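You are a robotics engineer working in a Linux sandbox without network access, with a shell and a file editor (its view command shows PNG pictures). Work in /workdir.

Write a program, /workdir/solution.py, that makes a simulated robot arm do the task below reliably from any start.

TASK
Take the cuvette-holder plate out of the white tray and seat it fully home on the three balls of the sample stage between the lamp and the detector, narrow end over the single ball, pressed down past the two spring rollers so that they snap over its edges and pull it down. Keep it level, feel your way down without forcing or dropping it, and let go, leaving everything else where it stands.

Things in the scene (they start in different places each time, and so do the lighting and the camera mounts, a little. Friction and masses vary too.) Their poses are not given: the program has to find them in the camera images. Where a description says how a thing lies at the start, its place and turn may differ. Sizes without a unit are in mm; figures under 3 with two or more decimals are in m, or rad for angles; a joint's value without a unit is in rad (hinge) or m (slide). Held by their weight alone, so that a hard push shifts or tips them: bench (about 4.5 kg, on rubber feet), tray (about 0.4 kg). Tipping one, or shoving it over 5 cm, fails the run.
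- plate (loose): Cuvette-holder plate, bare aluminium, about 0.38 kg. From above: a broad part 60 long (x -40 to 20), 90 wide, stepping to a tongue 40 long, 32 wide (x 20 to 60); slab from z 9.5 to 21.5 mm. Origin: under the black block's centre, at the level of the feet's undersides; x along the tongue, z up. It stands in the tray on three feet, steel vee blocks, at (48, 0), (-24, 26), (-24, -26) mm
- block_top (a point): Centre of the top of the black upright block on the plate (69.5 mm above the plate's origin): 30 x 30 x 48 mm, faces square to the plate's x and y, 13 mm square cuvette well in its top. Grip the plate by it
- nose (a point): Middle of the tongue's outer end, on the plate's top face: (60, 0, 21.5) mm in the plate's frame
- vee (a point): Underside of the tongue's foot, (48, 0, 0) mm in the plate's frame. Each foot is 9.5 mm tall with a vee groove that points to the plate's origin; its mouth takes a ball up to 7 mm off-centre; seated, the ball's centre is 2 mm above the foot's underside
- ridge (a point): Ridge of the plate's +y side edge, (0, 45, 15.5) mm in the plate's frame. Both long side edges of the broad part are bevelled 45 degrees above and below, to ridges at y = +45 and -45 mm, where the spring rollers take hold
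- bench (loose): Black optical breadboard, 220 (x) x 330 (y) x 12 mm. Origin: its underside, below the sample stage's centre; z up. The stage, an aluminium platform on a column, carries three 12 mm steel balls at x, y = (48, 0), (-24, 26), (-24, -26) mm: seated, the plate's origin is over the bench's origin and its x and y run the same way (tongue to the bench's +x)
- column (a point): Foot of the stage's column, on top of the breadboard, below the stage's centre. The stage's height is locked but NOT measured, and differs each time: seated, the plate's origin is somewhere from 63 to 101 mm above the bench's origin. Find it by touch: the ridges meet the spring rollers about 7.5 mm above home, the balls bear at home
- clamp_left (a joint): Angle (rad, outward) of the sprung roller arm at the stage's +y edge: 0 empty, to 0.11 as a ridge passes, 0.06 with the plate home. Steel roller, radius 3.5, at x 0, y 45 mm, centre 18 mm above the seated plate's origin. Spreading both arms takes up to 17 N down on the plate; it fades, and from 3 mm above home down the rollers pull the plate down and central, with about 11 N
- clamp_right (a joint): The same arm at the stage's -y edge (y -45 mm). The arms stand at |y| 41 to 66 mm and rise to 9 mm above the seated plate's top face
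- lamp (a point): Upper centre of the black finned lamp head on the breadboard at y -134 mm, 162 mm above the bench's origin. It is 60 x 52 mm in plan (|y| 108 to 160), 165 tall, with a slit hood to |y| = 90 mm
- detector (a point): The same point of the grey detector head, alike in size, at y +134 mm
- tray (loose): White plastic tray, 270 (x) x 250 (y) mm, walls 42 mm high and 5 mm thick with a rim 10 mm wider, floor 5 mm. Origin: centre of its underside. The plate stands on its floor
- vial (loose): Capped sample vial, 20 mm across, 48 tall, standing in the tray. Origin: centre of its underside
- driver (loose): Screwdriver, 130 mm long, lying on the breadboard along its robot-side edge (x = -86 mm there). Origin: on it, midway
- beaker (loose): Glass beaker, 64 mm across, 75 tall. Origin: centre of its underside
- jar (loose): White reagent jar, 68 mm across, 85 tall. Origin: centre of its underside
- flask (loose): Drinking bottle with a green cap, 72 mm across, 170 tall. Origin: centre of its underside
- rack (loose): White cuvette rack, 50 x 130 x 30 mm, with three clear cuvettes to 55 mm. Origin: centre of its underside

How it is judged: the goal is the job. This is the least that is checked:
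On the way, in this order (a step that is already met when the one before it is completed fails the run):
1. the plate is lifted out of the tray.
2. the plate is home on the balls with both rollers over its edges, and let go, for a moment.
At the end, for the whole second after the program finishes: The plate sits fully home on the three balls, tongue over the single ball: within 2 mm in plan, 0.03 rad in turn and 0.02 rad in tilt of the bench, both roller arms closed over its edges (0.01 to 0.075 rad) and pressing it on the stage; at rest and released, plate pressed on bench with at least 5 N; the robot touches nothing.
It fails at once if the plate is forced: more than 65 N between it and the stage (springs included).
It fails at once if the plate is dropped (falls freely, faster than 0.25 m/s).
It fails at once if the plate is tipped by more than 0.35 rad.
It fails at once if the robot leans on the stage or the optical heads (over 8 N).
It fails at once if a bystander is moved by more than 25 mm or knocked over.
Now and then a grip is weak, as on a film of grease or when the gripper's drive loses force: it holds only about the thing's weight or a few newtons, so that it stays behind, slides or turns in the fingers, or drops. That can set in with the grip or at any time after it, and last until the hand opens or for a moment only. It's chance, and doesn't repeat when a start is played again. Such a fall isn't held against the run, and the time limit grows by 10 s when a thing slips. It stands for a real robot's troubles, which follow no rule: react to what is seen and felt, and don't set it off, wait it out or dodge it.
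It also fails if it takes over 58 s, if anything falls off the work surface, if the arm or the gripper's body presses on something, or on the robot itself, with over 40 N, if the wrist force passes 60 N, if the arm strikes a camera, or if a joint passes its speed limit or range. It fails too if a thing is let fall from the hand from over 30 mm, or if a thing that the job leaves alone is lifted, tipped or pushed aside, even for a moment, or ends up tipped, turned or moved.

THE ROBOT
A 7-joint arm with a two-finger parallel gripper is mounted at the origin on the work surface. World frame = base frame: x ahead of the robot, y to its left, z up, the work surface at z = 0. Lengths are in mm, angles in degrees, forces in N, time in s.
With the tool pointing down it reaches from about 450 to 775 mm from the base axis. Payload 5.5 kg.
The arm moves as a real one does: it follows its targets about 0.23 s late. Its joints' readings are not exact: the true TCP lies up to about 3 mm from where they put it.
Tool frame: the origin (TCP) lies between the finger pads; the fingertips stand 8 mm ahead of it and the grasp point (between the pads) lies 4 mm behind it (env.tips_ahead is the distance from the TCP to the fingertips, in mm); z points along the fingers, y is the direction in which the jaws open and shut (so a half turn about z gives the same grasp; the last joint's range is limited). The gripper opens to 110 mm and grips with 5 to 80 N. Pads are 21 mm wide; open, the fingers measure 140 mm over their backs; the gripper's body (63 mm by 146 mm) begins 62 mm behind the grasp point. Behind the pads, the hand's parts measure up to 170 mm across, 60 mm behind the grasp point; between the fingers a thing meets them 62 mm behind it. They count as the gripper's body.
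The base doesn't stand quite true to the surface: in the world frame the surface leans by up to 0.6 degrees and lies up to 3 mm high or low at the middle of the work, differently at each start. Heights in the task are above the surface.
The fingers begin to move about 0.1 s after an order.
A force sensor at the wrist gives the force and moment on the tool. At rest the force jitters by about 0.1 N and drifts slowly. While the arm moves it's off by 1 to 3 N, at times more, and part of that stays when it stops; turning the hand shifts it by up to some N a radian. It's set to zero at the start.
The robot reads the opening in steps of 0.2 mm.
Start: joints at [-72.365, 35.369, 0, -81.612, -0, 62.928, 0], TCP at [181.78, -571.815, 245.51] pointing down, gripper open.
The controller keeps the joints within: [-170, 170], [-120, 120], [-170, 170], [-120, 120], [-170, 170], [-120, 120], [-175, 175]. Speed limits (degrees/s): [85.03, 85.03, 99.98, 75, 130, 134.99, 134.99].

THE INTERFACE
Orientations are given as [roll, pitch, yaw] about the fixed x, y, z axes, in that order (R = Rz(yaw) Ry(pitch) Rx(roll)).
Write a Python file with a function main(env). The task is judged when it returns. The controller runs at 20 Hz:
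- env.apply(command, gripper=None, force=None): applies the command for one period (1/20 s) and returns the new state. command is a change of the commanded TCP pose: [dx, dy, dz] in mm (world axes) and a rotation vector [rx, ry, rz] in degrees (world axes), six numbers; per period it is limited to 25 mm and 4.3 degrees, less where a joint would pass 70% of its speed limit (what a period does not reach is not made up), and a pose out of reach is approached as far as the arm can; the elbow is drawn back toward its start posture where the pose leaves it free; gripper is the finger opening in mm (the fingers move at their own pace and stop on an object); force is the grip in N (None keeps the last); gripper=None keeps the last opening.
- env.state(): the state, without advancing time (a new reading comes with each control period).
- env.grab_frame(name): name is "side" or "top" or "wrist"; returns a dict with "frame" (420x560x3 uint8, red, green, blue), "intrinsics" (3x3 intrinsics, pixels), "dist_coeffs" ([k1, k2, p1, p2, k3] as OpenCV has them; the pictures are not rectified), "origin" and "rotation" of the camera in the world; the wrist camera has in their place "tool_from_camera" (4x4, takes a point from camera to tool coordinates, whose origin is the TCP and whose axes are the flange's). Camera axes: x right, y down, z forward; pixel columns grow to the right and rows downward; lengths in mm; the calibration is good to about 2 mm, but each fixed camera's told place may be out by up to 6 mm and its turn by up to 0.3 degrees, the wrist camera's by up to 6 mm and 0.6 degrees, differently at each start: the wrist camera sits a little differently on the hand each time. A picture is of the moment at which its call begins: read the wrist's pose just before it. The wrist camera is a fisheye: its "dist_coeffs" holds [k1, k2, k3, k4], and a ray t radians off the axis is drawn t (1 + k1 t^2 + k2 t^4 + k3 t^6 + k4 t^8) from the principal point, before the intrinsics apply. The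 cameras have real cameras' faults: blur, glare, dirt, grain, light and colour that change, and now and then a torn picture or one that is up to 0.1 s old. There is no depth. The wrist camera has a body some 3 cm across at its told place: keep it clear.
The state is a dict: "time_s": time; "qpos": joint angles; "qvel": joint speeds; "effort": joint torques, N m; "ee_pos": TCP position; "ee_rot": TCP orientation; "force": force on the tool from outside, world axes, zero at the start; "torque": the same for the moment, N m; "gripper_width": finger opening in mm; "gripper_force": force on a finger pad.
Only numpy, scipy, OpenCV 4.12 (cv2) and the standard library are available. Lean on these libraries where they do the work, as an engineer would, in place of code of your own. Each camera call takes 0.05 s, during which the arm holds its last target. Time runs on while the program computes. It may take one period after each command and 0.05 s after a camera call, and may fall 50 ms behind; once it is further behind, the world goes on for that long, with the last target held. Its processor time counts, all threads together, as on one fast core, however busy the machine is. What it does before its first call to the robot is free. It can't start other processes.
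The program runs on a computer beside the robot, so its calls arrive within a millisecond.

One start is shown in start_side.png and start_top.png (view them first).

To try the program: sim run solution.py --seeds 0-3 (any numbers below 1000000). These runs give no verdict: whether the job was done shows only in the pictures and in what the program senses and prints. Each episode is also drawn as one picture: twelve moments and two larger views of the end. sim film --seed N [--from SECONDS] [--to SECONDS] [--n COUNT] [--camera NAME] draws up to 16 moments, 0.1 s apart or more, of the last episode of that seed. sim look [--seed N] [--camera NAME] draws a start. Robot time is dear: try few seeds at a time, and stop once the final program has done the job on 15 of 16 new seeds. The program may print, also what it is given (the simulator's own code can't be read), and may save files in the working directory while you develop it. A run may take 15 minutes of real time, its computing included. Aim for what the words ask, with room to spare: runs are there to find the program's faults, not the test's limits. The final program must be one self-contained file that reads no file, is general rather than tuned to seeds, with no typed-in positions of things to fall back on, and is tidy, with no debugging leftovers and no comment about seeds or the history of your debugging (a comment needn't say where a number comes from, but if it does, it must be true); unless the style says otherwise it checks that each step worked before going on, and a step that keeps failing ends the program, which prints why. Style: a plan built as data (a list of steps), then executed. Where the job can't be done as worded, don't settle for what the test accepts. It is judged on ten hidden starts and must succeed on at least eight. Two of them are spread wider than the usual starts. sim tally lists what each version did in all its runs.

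View /workdir/start_side.png

View /workdir/start_top.png

```bash
cd /workdir; ls -la; sim --help; sim run --help; sim look --help; sim film --help; nproc; python3 -c "import cv2,scipy,numpy;print(cv2.__version__,scipy.__version__,numpy.__version__)"
```

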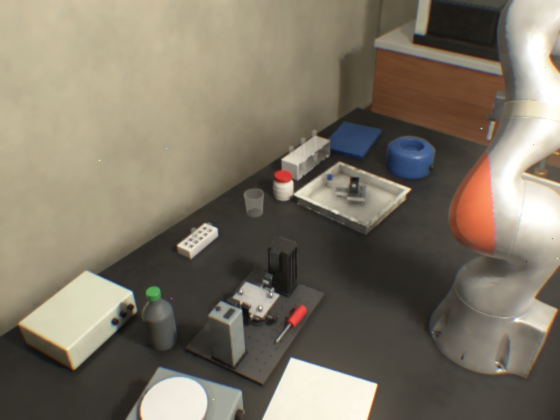

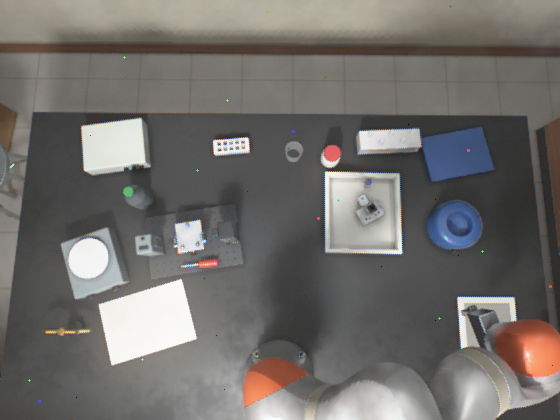

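```text
total 532
drwxr-xr-x  3 agent agent   4096 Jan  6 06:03 .
drwxr-xr-x 23 root  root    4096 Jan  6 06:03 ..
drwxr-xr-x  2 agent agent   4096 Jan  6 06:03 pics
-rw-r--r--  1 agent agent 235224 Jan  1  1970 start_side.png
-rw-r--r--  1 agent agent 291716 Jan  1  1970 start_top.png
usage: sim [-h] {run,look,film,tally} ...

positional arguments:
  {run,look,film,tally}

options:
  -h, --help            show this help message and exit
usage: sim run [-h] [--seeds SEEDS] [--film] program

positional arguments:
  program

options:
  -h, --help     show this help message and exit
  --seeds SEEDS
  --film
usage: sim look [-h] [--seed SEED] [--camera CAMERA]

options:
  -h, --help       show this help message and exit
  --seed SEED
  --camera CAMERA
usage: sim film [-h] [--seed SEED] [--from START] [--to STOP] [--n N]
                [--camera CAMERA]

options:
  -h, --help       show this help message and exit
  --seed SEED
  --from START
  --to STOP
  --n N
  --camera CAMERA
4
4.12.0 1.16.1 2.3.5
```

```bash
cd /workdir; for s in 0 1 2 3; do sim look --seed $s; done; sim look --seed 0 --camera wrist; ls pics; sim tally
```

```text
picture: /workdir/pics/look_1.png
picture: /workdir/pics/look_2.png
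picture: /workdir/pics/look_3.png
picture: /workdir/pics/look_4.png
picture: /workdir/pics/look_5.png
look_1.png
look_2.png
look_3.png
look_4.png
look_5.png
no runs yet
```

View /workdir/pics/look_1.png

View /workdir/pics/look_2.png

View /workdir/pics/look_3.png

View /workdir/pics/look_5.png

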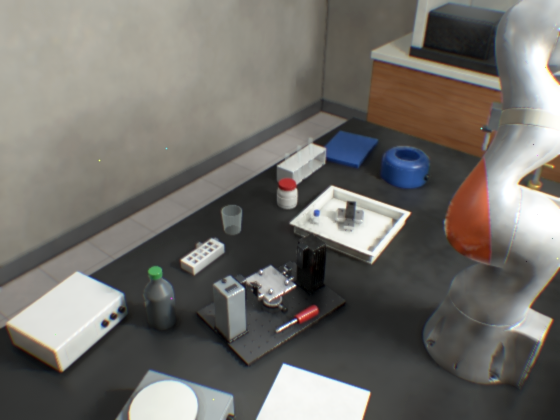

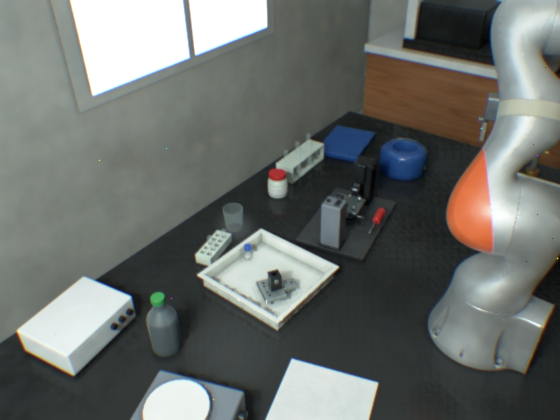

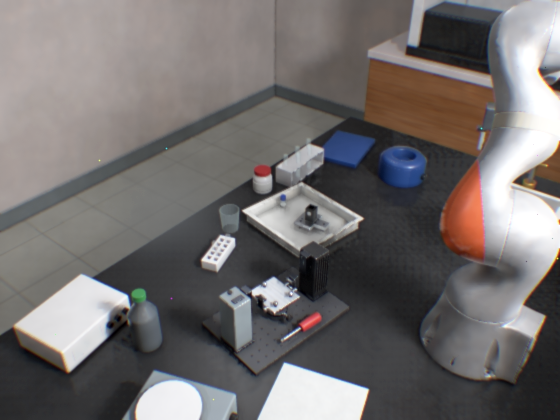

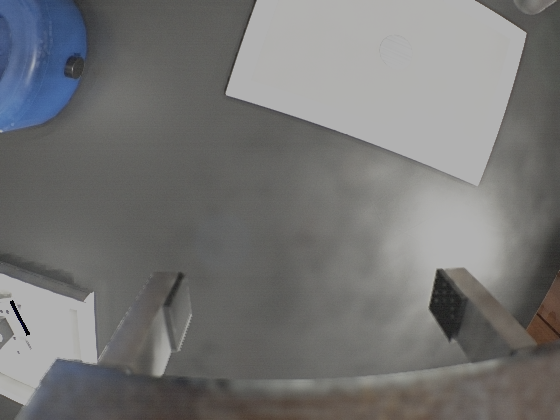

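```bash
cd /workdir; mkdir -p dev data; for s in $(seq 0 15); do p=$(sim look --seed $s --camera top | awk '{print $2}'); cp $p data/looktop_$s.png; done
python3 -c "
import cv2,numpy as np
ims=[cv2.imread(f'data/looktop_{s}.png') for s in range(16)]
print(ims[0].shape)
ims=[i[90:380] for i in ims]
cv2.imwrite('dev/m.png',np.vstack([np.hstack(ims[r*3:r*3+3]) for r in range(5)]))
"
cat > dev/probe0.py <<'E'
import numpy as np,pickle
def main(env):
    np.set_printoptions(precision=3,suppress=True)
    print(env.state(), env.tips_ahead, [a for a in dir(env) if not a.startswith('_')])
    for n in ('top','side','wrist'):
        f=env.grab_frame(n); print(n,{k:v for k,v in f.items() if k!='frame'})
E
sim run dev/probe0.py --seeds 0
```

View /workdir/dev/m.png

```text
(420, 560, 3)
seed 0: ran (1.52 s, 0.07 s of it while the program computed)
  peaks (forces smoothed over 0.04 s; joint_speed as a share of its limit): {'wrist_N': 0.03, 'joint_speed': 0.0}
  printed:
    {'time_s': 0.0, 'qpos': array([-72.366,  35.368,   0.003, -81.612,  -0.   ,  62.924,   0.003]), 'qvel': array([-0.245, -0.077, -0.169,  0.022,  0.088,  0.37 ,  0.052]), 'effort': array([ -0.091, -59.823,  -0.556,  24.791,  -0.656,  -0.013,   0.013]), 'ee_pos': array([ 181.797, -571.833,  245.521]), 'ee_rot': array([179.999,   0.096, 107.634]), 'force': array([0., 0., 0.]), 'torque': array([-0.001, -0.001, -0.002]), 'gripper_force': 0.0, 'gripper_width': 110.432} 8.0 ['Unreachable', 'apply', 'grab_frame', 'state', 'tips_ahead']
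    top {'intrinsics': array([[428.391,   0.   , 276.796],
           [  0.   , 428.391, 189.979],
           [  0.   ,   0.   ,   1.   ]]), 'dist_coeffs': array([0., 0., 0., 0., 0.]), 'origin': array([ 350.99 ,   -1.925, 1530.855]), 'rotation': array([-169.478,    0.264,  -90.418])}
    side {'intrinsics': array([[535.127,   0.   , 278.66 ],
           [  0.   , 534.753, 213.887],
           [  0.   ,   0.   ,   1.   ]]), 'dist_coeffs': array([0., 0., 0., 0., 0.]), 'origin': array([-180.17 , 1008.275, 1021.656]), 'rotation': array([-125.385,   -0.645, -141.231])}
    wrist {'intrinsics': array([[366.887,   0.   , 279.5  ],
           [  0.   , 366.625, 209.5  ],
           [  0.   ,   0.   ,   1.   ]]), 'dist_coeffs': array([-0.012,  0.   ,  0.   ,  0.   ]), 'tool_from_camera': array([[   0.001,    0.952,    0.308,  -78.159],
           [  -1.   ,    0.   ,    0.001,   12.549],
           [   0.001,   -0.308,    0.952, -128.082],
           [   0.   ,    0.   ,    0.   ,    1.   ]])}
1 run
```

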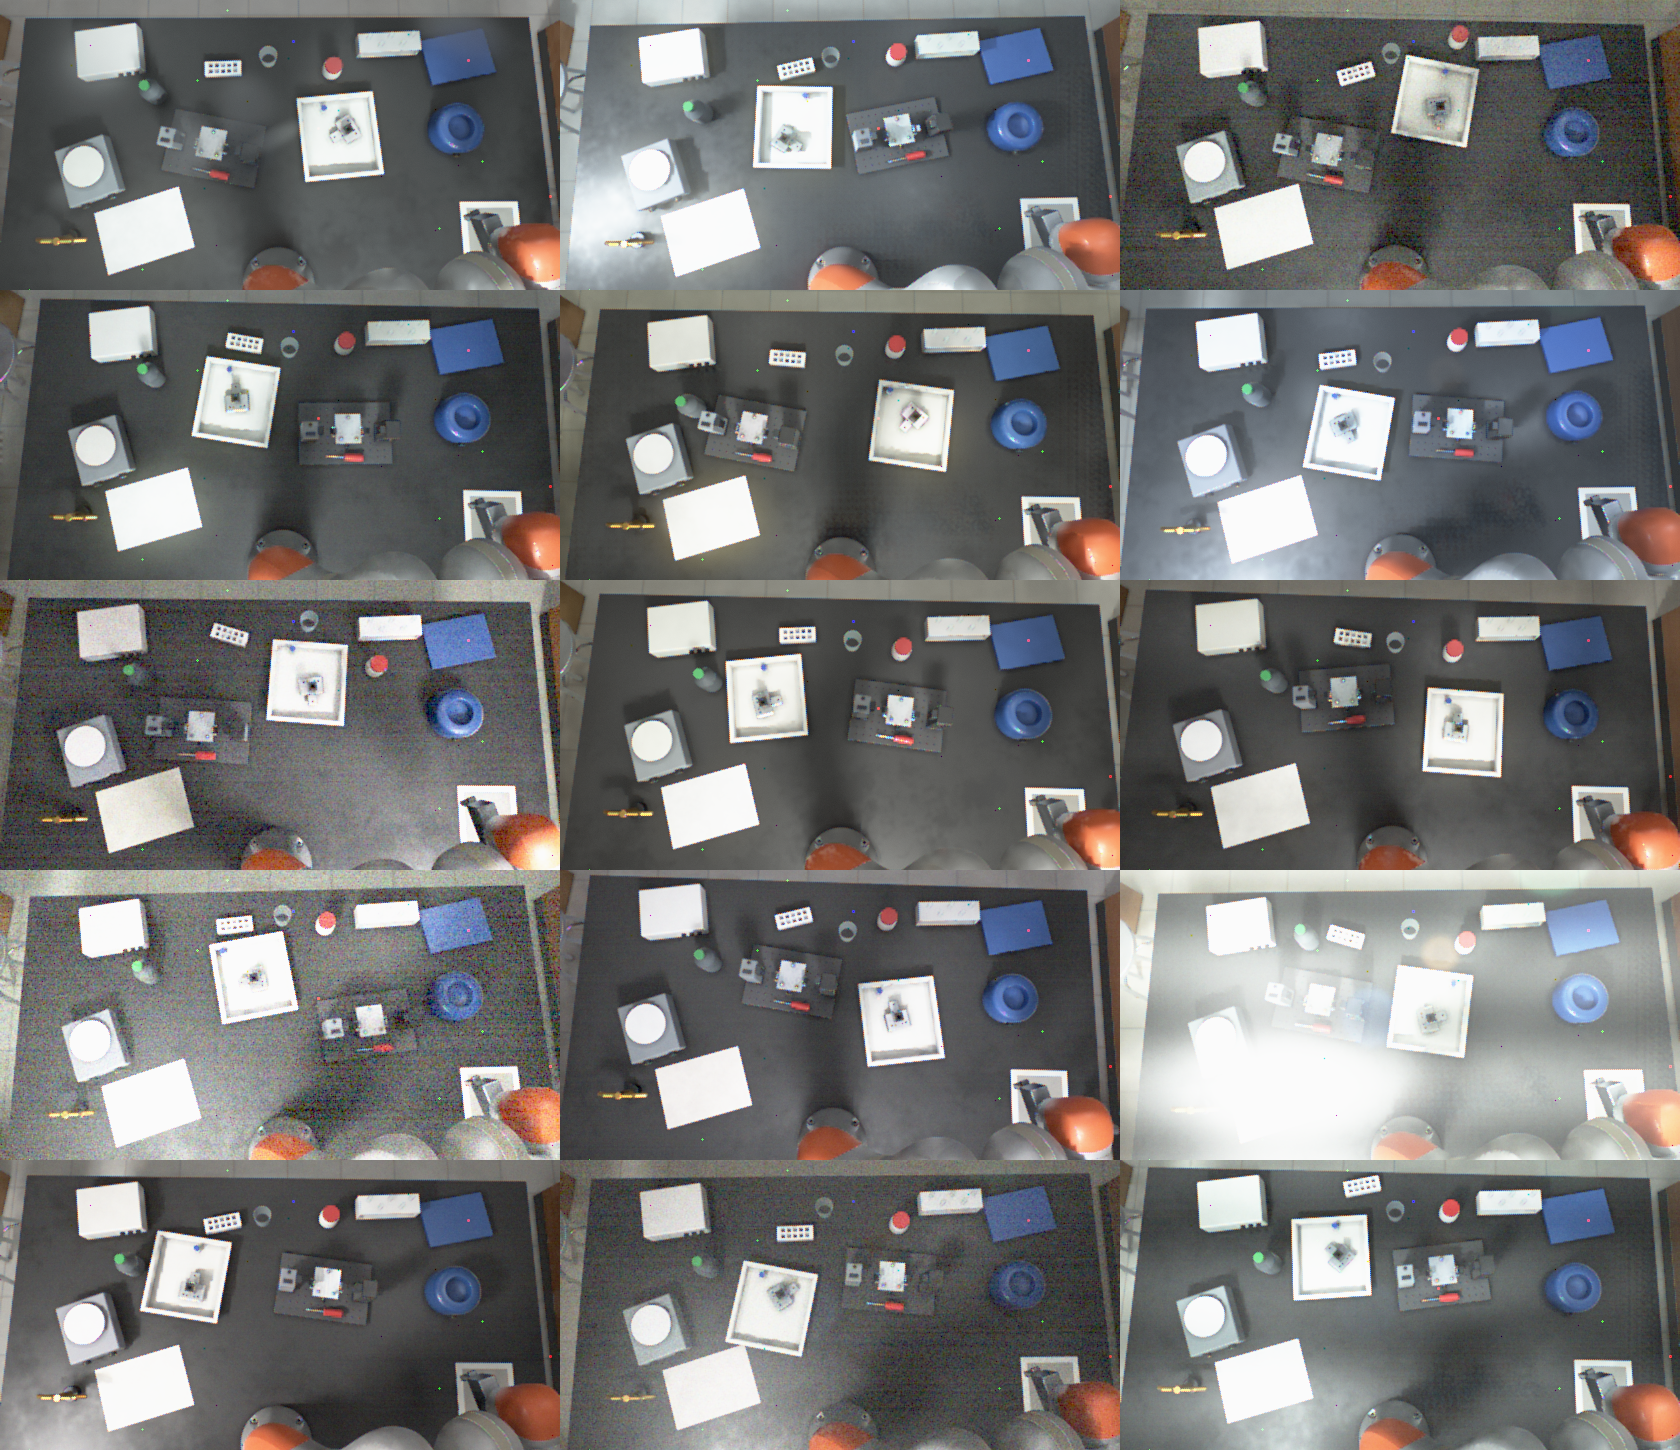

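```bash
cd /workdir; cat > dev/lib.py <<'E'
import numpy as np,pickle,cv2
from scipy.spatial.transform import Rotation as Rot
def R_of(e): return Rot.from_euler('xyz',e,degrees=True).as_matrix()
def down(yaw): return R_of([180,0,yaw])
def move(env,p,yaw,v=350,w=60,settle=10,g=None):
    for it in range(2):
        s=env.state(); p0=s['ee_pos']; dp=np.array(p)-p0
        dr=Rot.from_matrix(down(yaw)@R_of(s['ee_rot']).T).as_rotvec(degrees=True)
        if it and np.linalg.norm(dp)<2 and np.linalg.norm(dr)<.5: break
        n=int(max(np.linalg.norm(dp)/v,np.linalg.norm(dr)/w,.2)*1.57*20)+1
        u=np.diff(.5-.5*np.cos(np.linspace(0,np.pi,n+1)))
        for k in u: env.apply(np.r_[dp*k,dr*k],gripper=g)
        for _ in range(settle): env.apply(np.zeros(6))
def snap(env,name='wrist'):
    s=env.state(); f=env.grab_frame(name); f['state']=s; f['name']=name; return f
def backproj(f,uv,z):
    d=R_of(f['rotation'])@np.linalg.inv(f['intrinsics'])@np.r_[uv,1]
    return f['origin']+d*(z-f['origin'][2])/d[2]
E
cat dev/lib.py > dev/probe1.py; cat >> dev/probe1.py <<'E'
def main(env):
    F=[snap(env,'top'),snap(env,'side')]
    t=F[0]
    pl=backproj(t,(346,218),30); st=backproj(t,(211,233),80); print(pl,st)
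    move(env,[450,-300,300],180); 
    move(env,[520,0,400],180); F.append(snap(env))
    for z,dx,yaw in((260,-20,180),(200,-30,180),(200,30,180),(200,0,250)):
        move(env,[st[0]+dx,st[1],z],yaw); F.append(snap(env))
    move(env,[st[0],st[1],230],180)
    for z,dx,yaw in((230,-20,180),(130,-30,180),(130,0,230),(90,0,230)):
        move(env,[pl[0]+dx,pl[1],z],yaw); F.append(snap(env))
    print(env.state())
    pickle.dump(F,open('/workdir/data/p1.pkl','wb'))
E
sim run dev/probe1.py --seeds 0; python3 -c "
import pickle,cv2,numpy as np
F=pickle.load(open('data/p1.pkl','rb'))
ims=[f['frame'][...,::-1] for f in F[2:]]
cv2.imwrite('dev/m.png',np.vstack([np.hstack(ims[r*3:r*3+3]) for r in range(3)]))
for f in F: print(f['state']['time_s'],f['state']['ee_pos'],f['state']['ee_rot'],f['state']['qpos'].round(1),f['state']['force'])
"
```

View /workdir/dev/m.png

```text
seed 0: ran (20.7 s)
  peaks (forces smoothed over 0.04 s; joint_speed as a share of its limit): {'wrist_N': 2.33, 'joint_speed': 0.42}
  printed:
    [ 527.54528637 -239.77464581   30.        ] [474.24871262 226.51767341  80.        ]
    {'time_s': 19.4, 'qpos': array([-27.51369731,  45.86274939,   4.45387426, -90.08785069,
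            -4.58077461,  44.2270605 , -71.17369432]), 'qvel': array([ 1.05470093,  0.27016884, -1.60910127, -0.05901809,  1.61094699,
           -0.26436527, -1.13284766]), 'effort': array([-4.62971581e-01, -6.33810858e+01,  8.53250672e-01,  1.94080363e+01,
           -5.73933561e-01,  3.78646055e-02,  4.38890216e-03]), 'ee_pos': array([ 527.59830733, -239.7785565 ,   90.35006237]), 'ee_rot': array([-1.79999861e+02,  1.60429248e-03, -1.29949326e+02]), 'force': array([-1.61704575, -1.769422  , -0.20156902]), 'torque': array([-0.05012452,  0.05609737, -0.02639947]), 'gripper_force': 0.0, 'gripper_width': 110.432}
seed 0 drawn, picture: /workdir/pics/film_2_0.png
1 run
0.0 [ 181.79681929 -571.83303573  245.52147842] [1.79998507e+02 9.60671228e-02 1.07633628e+02] [-72.4  35.4   0.  -81.6  -0.   62.9   0. ] [0. 0. 0.]
0.05 [ 181.75271553 -571.82175134  245.50898319] [1.79999860e+02 9.14232059e-02 1.07631785e+02] [-72.4  35.4  -0.  -81.6   0.   62.9  -0. ] [ 0.00390284 -0.02877577 -0.04626999]
4.5 [ 5.20117025e+02 -1.61681051e-01  3.99932307e+02] [ 1.79997546e+02 -3.65390558e-03 -1.79940173e+02] [-10.5  18.3  13.7 -84.3  -4.4  78.    3.4] [-1.34462637 -0.63221111 -0.21025373]
6.3 [454.42291523 226.37209199 260.34057058] [-1.79998988e+02 -8.11628188e-04 -1.79998033e+02] [ 17.2  23.8  11.9 -98.2  -5.6  58.6  31.1] [-1.51160952 -0.71317609 -0.12297889]
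7.2 [444.31543439 226.77197029 200.5926826 ] [-1.79998329e+02 -8.63092979e-04  1.79996805e+02] [  20.4   27.5    8.5 -102.7   -5.1   50.1   31.2] [-1.51652506 -0.44273568 -0.03272154]
8.1 [503.45447096 226.5209696  199.55640203] [1.79998765e+02 1.06578627e-02 1.79997884e+02] [ 20.   33.2   5.8 -93.1  -4.   53.8  27.2] [-1.20999901 -0.40747007  0.14607778]
10.5 [474.74163357 226.53862204 200.0016717 ] [ 1.79994825e+02 -3.59010764e-03 -1.10056832e+02] [ 15.4  30.9  13.5 -97.9  -8.7  52.2 -37.6] [-1.05223706 -2.01779473  0.12786786]
15.5 [ 507.53473346 -239.458735    230.03582477] [-1.79998680e+02  9.51050868e-04  1.79934506e+02] [-20.4  32.   -6.8 -90.1   4.2  58.2 -28.3] [-1.39119261 -0.73966738  0.02636818]
16.55 [ 497.63198006 -240.00927739  130.77728239] [ 1.79999192e+02 -6.54607831e-03  1.79999781e+02] [-22.7  39.3  -4.2 -94.9   3.7  45.9 -28.5] [-1.43313376 -0.44297448 -0.16637992]
18.45 [ 527.41988146 -239.69478331  129.41505114] [ 1.79994719e+02  2.77460006e-04 -1.30080670e+02] [-29.   42.2   6.5 -89.8  -5.9  48.3 -70.1] [-1.65278402 -1.85380284 -0.02891298]
19.35 [ 527.56169962 -239.79049541   90.50242627] [ 1.79997127e+02 -1.51622437e-03 -1.29949199e+02] [-27.6  45.9   4.5 -90.1  -4.7  44.2 -71.1] [-1.53513041 -1.67688362 -0.26246055]
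```

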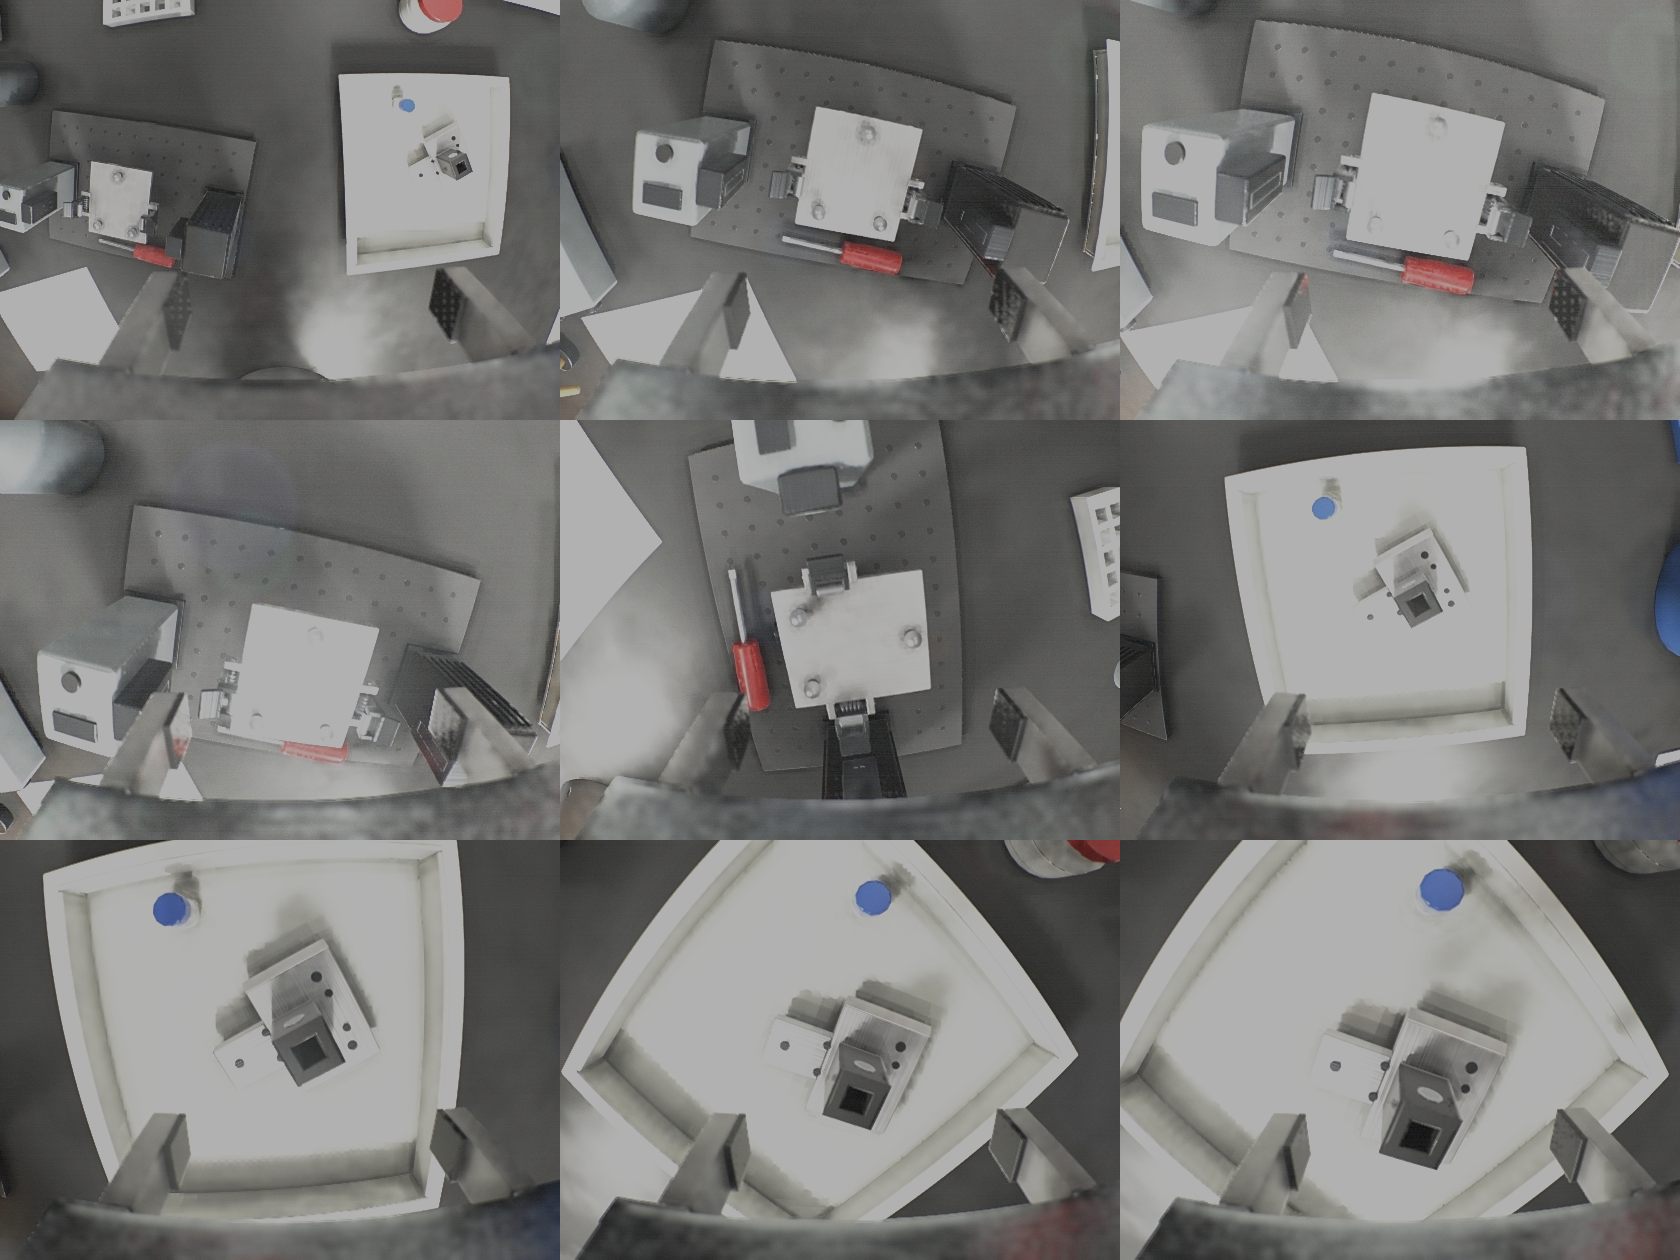

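```bash
cd /workdir; python3 -c "
import pickle,cv2,numpy as np
F=pickle.load(open('data/p1.pkl','rb'))
def c(i,x,y,w=260,h=220): return cv2.resize((np.clip(F[i]['frame'][y:y+h,x:x+w,::-1]*1.35,0,255)).astype('u1'),None,fx=3,fy=3,interpolation=cv2.INTER_CUBIC)
cv2.imwrite('dev/m.png',np.vstack([np.hstack([c(4,175,70),c(6,160,115)]),np.hstack([c(8,170,70),c(10,165,130)])]))
"
```

View /workdir/dev/m.png

View /workdir/pics/film_2_0.png

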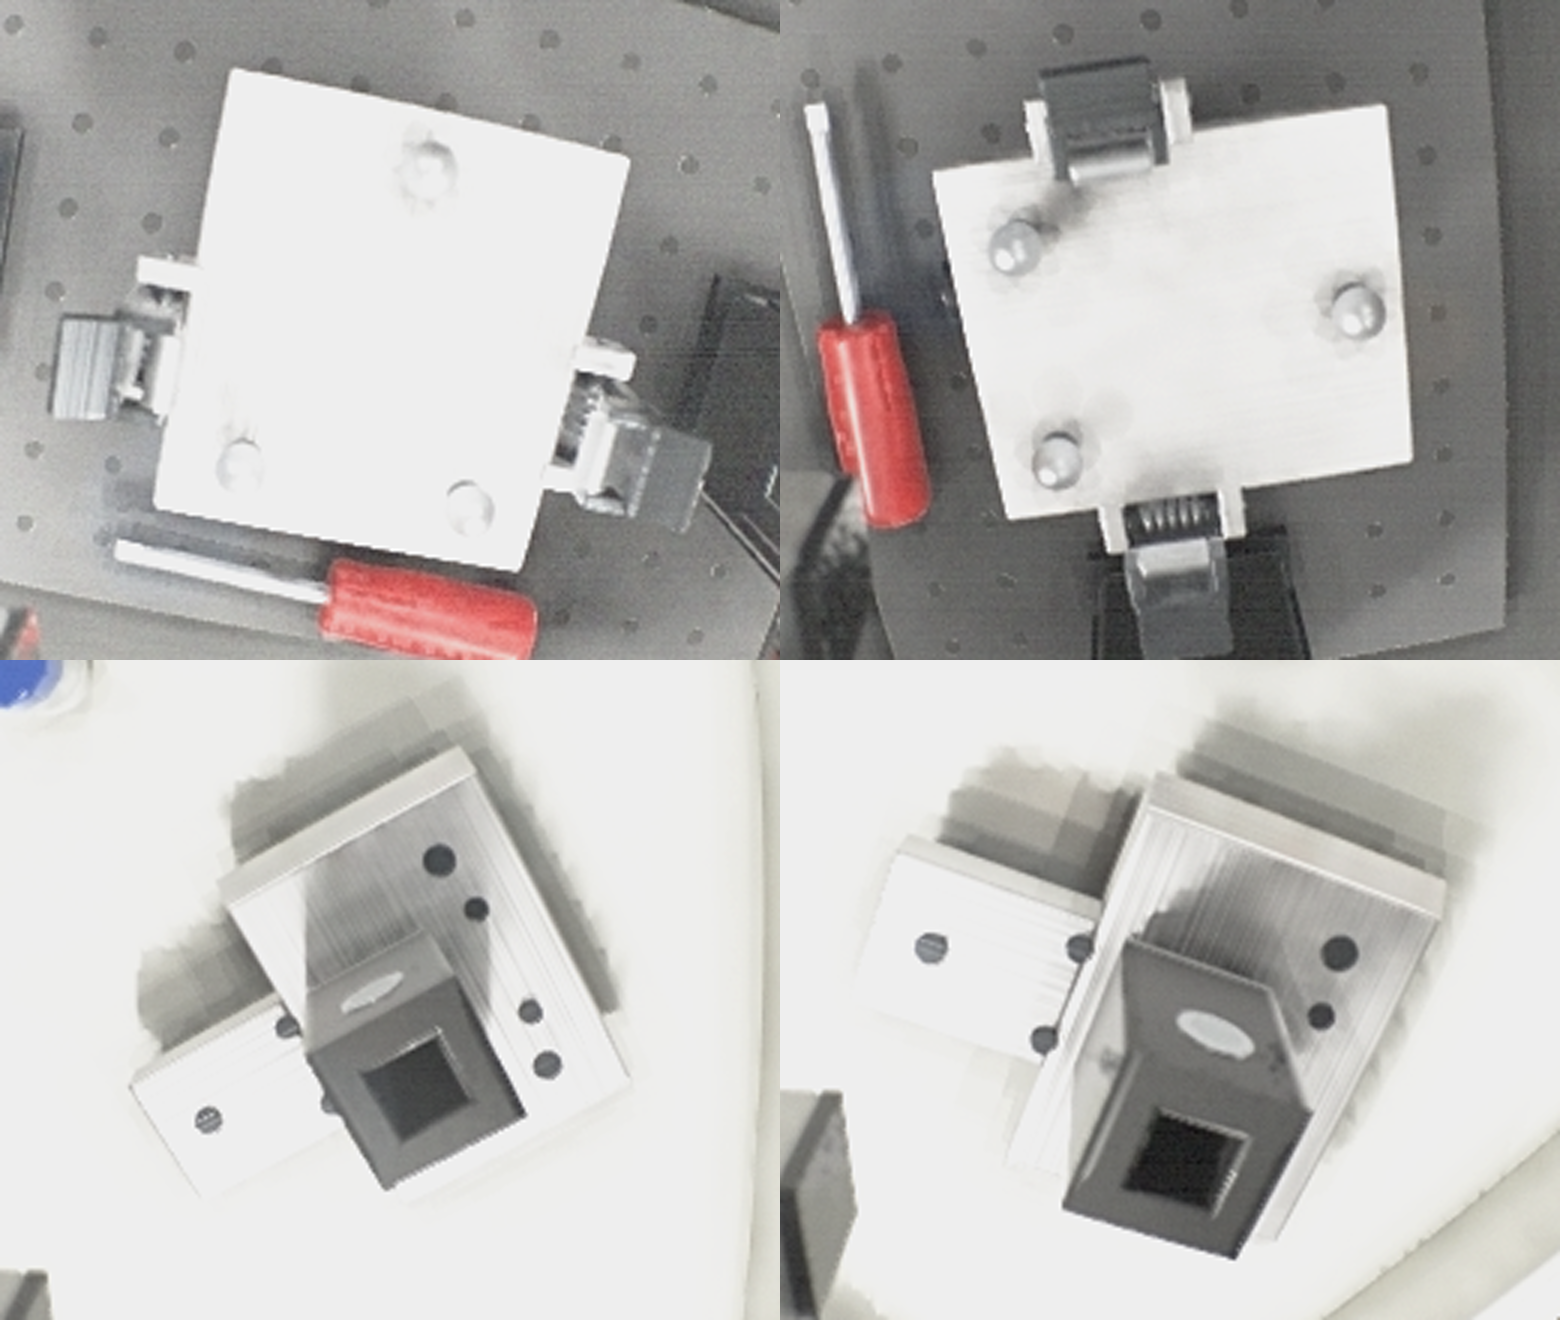

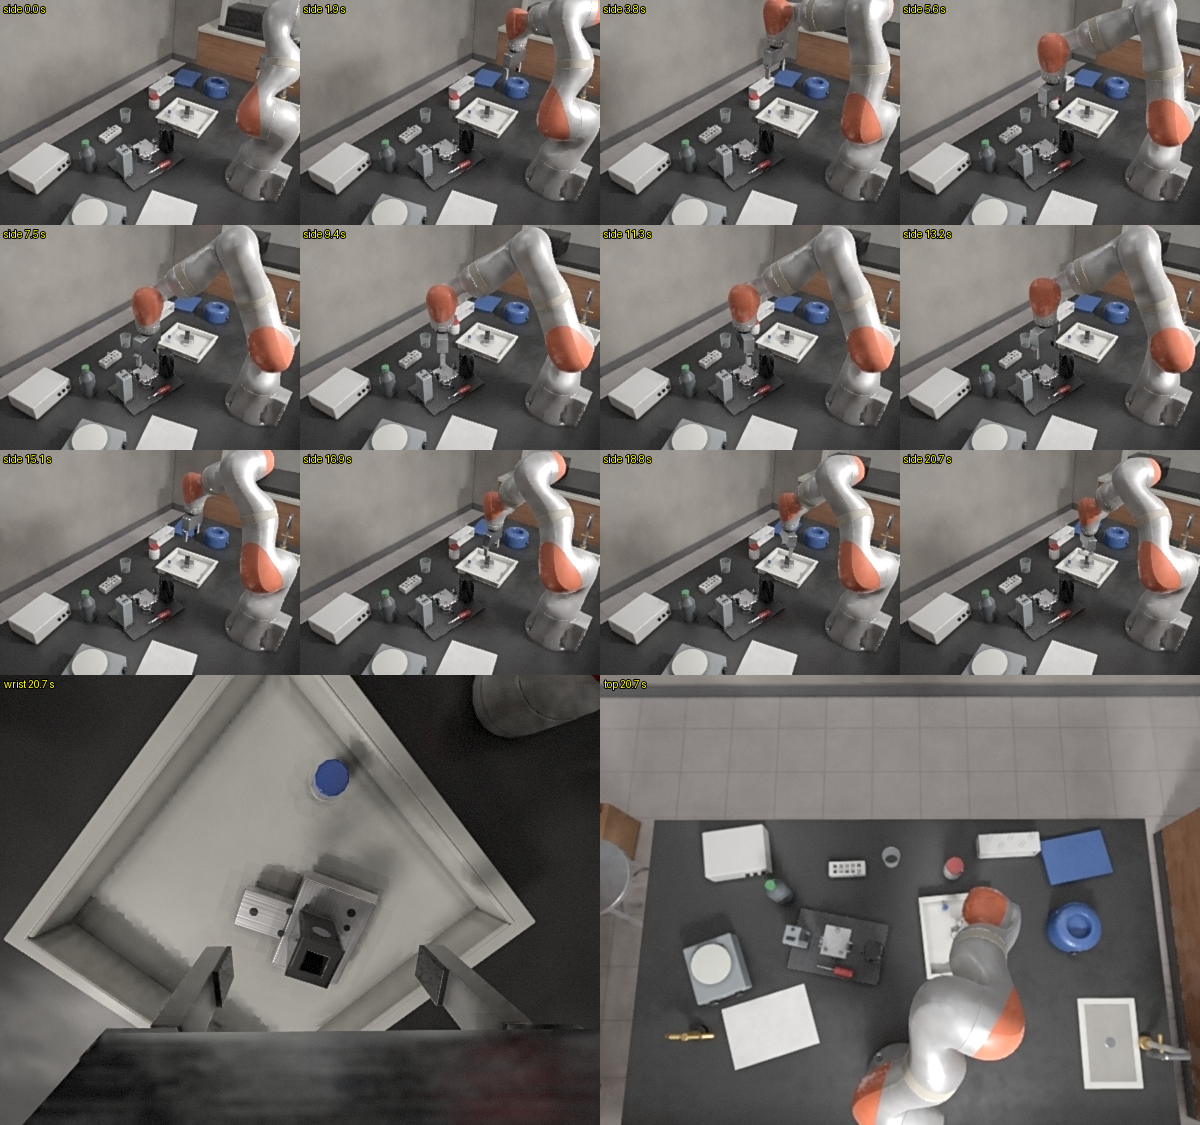

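```bash
cd /workdir; cat dev/lib.py > dev/probe2.py; cat >> dev/probe2.py <<'E'
def main(env):
    import time
    F=[snap(env,n) for n in ('top','top','top','side','side','side','wrist')]
    key=int(abs(F[0]['origin'][0])*1000)
    pickle.dump(F,open(f'/workdir/data/fixed_{key}.pkl','wb')); print(key,F[-1]['tool_from_camera'][:3,3].round(1))
E
sim run dev/probe2.py --seeds 0-19 | grep -E "^seed|^    " | paste - - | awk '{print $2,$0}' | cut -c1-150 | tee data/keys.txt
cat > dev/tri.py <<'E'
import sys; sys.path.insert(0,'dev')
from lib import *
F=pickle.load(open('data/p1.pkl','rb'))
def proj(f,P):
    s=f['state'];T=np.eye(4);T[:3,:3]=R_of(s['ee_rot']);T[:3,3]=s['ee_pos'];C=T@f['tool_from_camera']
    q=(P-C[:3,3])@C[:3,:3];r=np.hypot(q[...,0],q[...,1]);t=np.arctan2(r,q[...,2]);d=t*(1+f['dist_coeffs'][0]*t*t)/r
    K=f['intrinsics'];return np.stack([K[0,0]*q[...,0]*d+K[0,2],K[1,1]*q[...,1]*d+K[1,2]],-1)
from scipy.optimize import least_squares
def tri(obs):
    r=least_squares(lambda P:np.concatenate([proj(F[i],P)-uv for i,uv in obs]),[500,0,50.]);return r.x.round(1),np.abs(r.fun).max().round(1)
a=lambda x,y:(4,np.array([175+(x+.5)/3-.5,70+(y+.5)/3-.5]));b=lambda x,y:(6,np.array([160+(x-780+.5)/3-.5,115+(y+.5)/3-.5]))
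for n,o in dict(c1=[a(232,68),b(1386,103)],c2=[a(630,157),b(1412,461)],c3=[a(520,571),b(1008,520)],c4=[a(154,508),b(933,171)],b0=[a(430,168),b(1358,312)],b1=[a(240,463),b(1016,247)],b2=[a(470,506),b(1058,460)]).items(): print(n,tri(o))
def rect(f,c,z,yaw,half=80,s=.2):
    g=np.arange(-half,half,s);X,Y=np.meshgrid(g,-g);cs,sn=np.cos(np.radians(yaw)),np.sin(np.radians(yaw))
    uv=proj(f,np.stack([c[0]+cs*X-sn*Y,c[1]+sn*X+cs*Y,z+0*X],-1)).astype('f4')
    im=cv2.remap(f['frame'][...,::-1],uv[...,0],uv[...,1],cv2.INTER_CUBIC)
    return im
cv2.imwrite('dev/m.png',np.hstack([rect(F[i],(527,-240),26.5,120) for i in (8,10)]))
E
python3 dev/tri.py
```

View /workdir/dev/m.png

```text
0: seed 0: ran (1.65 s)	    350989 [ -78.2   12.5 -128.1]
1: seed 1: ran (1.65 s)	    345177 [ -78.2   12.6 -128.1]
2: seed 2: ran (1.65 s)	    340858 [ -78.2   12.6 -128.1]
3: seed 3: ran (1.65 s)	    342260 [ -78.2   12.6 -128.1]
4: seed 4: ran (1.65 s)	    344005 [ -78.2   12.6 -128.1]
5: seed 5: ran (1.65 s)	    344384 [ -78.2   12.6 -128.1]
6: seed 6: ran (1.65 s)	    381977 [ -78.2   12.6 -128.1]
7: seed 7: ran (1.65 s)	    324245 [ -78.2   12.6 -128.1]
8: seed 8: ran (1.65 s)	    369029 [ -78.2   12.6 -128.1]
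9: seed 9: ran (1.65 s)	    354036 [ -78.1   12.6 -128.1]
10: seed 10: ran (1.65 s)	    380702 [ -78.2   12.6 -128.1]
11: seed 11: ran (1.65 s)	    334126 [ -78.2   12.6 -128.1]
12: seed 12: ran (1.65 s)	    341570 [ -78.2   12.5 -128.1]
13: seed 13: ran (1.65 s)	    377321 [ -78.1   12.6 -128.1]
14: seed 14: ran (1.65 s)	    357237 [ -78.2   12.6 -128.1]
15: seed 15: ran (1.65 s)	    337858 [ -78.2   12.6 -128.1]
16: seed 16: ran (1.65 s)	    345089 [ -78.2   12.6 -128.1]
17: seed 17: ran (1.85 s, 0.2 s of it while the program computed)	    367822 [ -78.2   12.6 -128.1]
18: seed 18: ran (1.65 s)	    340804 [ -78.2   12.6 -128.1]
19: seed 19: ran (1.65 s)	    357439 [ -78.2   12.6 -128.1]
c1 (array([525.1, 256.2, 107.4]), np.float64(1.5))
c2 (array([508.3, 174.9, 106.9]), np.float64(1.3))
c3 (array([416.3, 193.8, 108.3]), np.float64(1.1))
c4 (array([432.8, 274.9, 109.4]), np.float64(2.0))
b0 (array([505.6, 217.4, 114.2]), np.float64(1.6))
b1 (array([444.5, 255.3, 114.7]), np.float64(1.1))
b2 (array([434.3, 206.8, 113.4]), np.float64(1.2))
```

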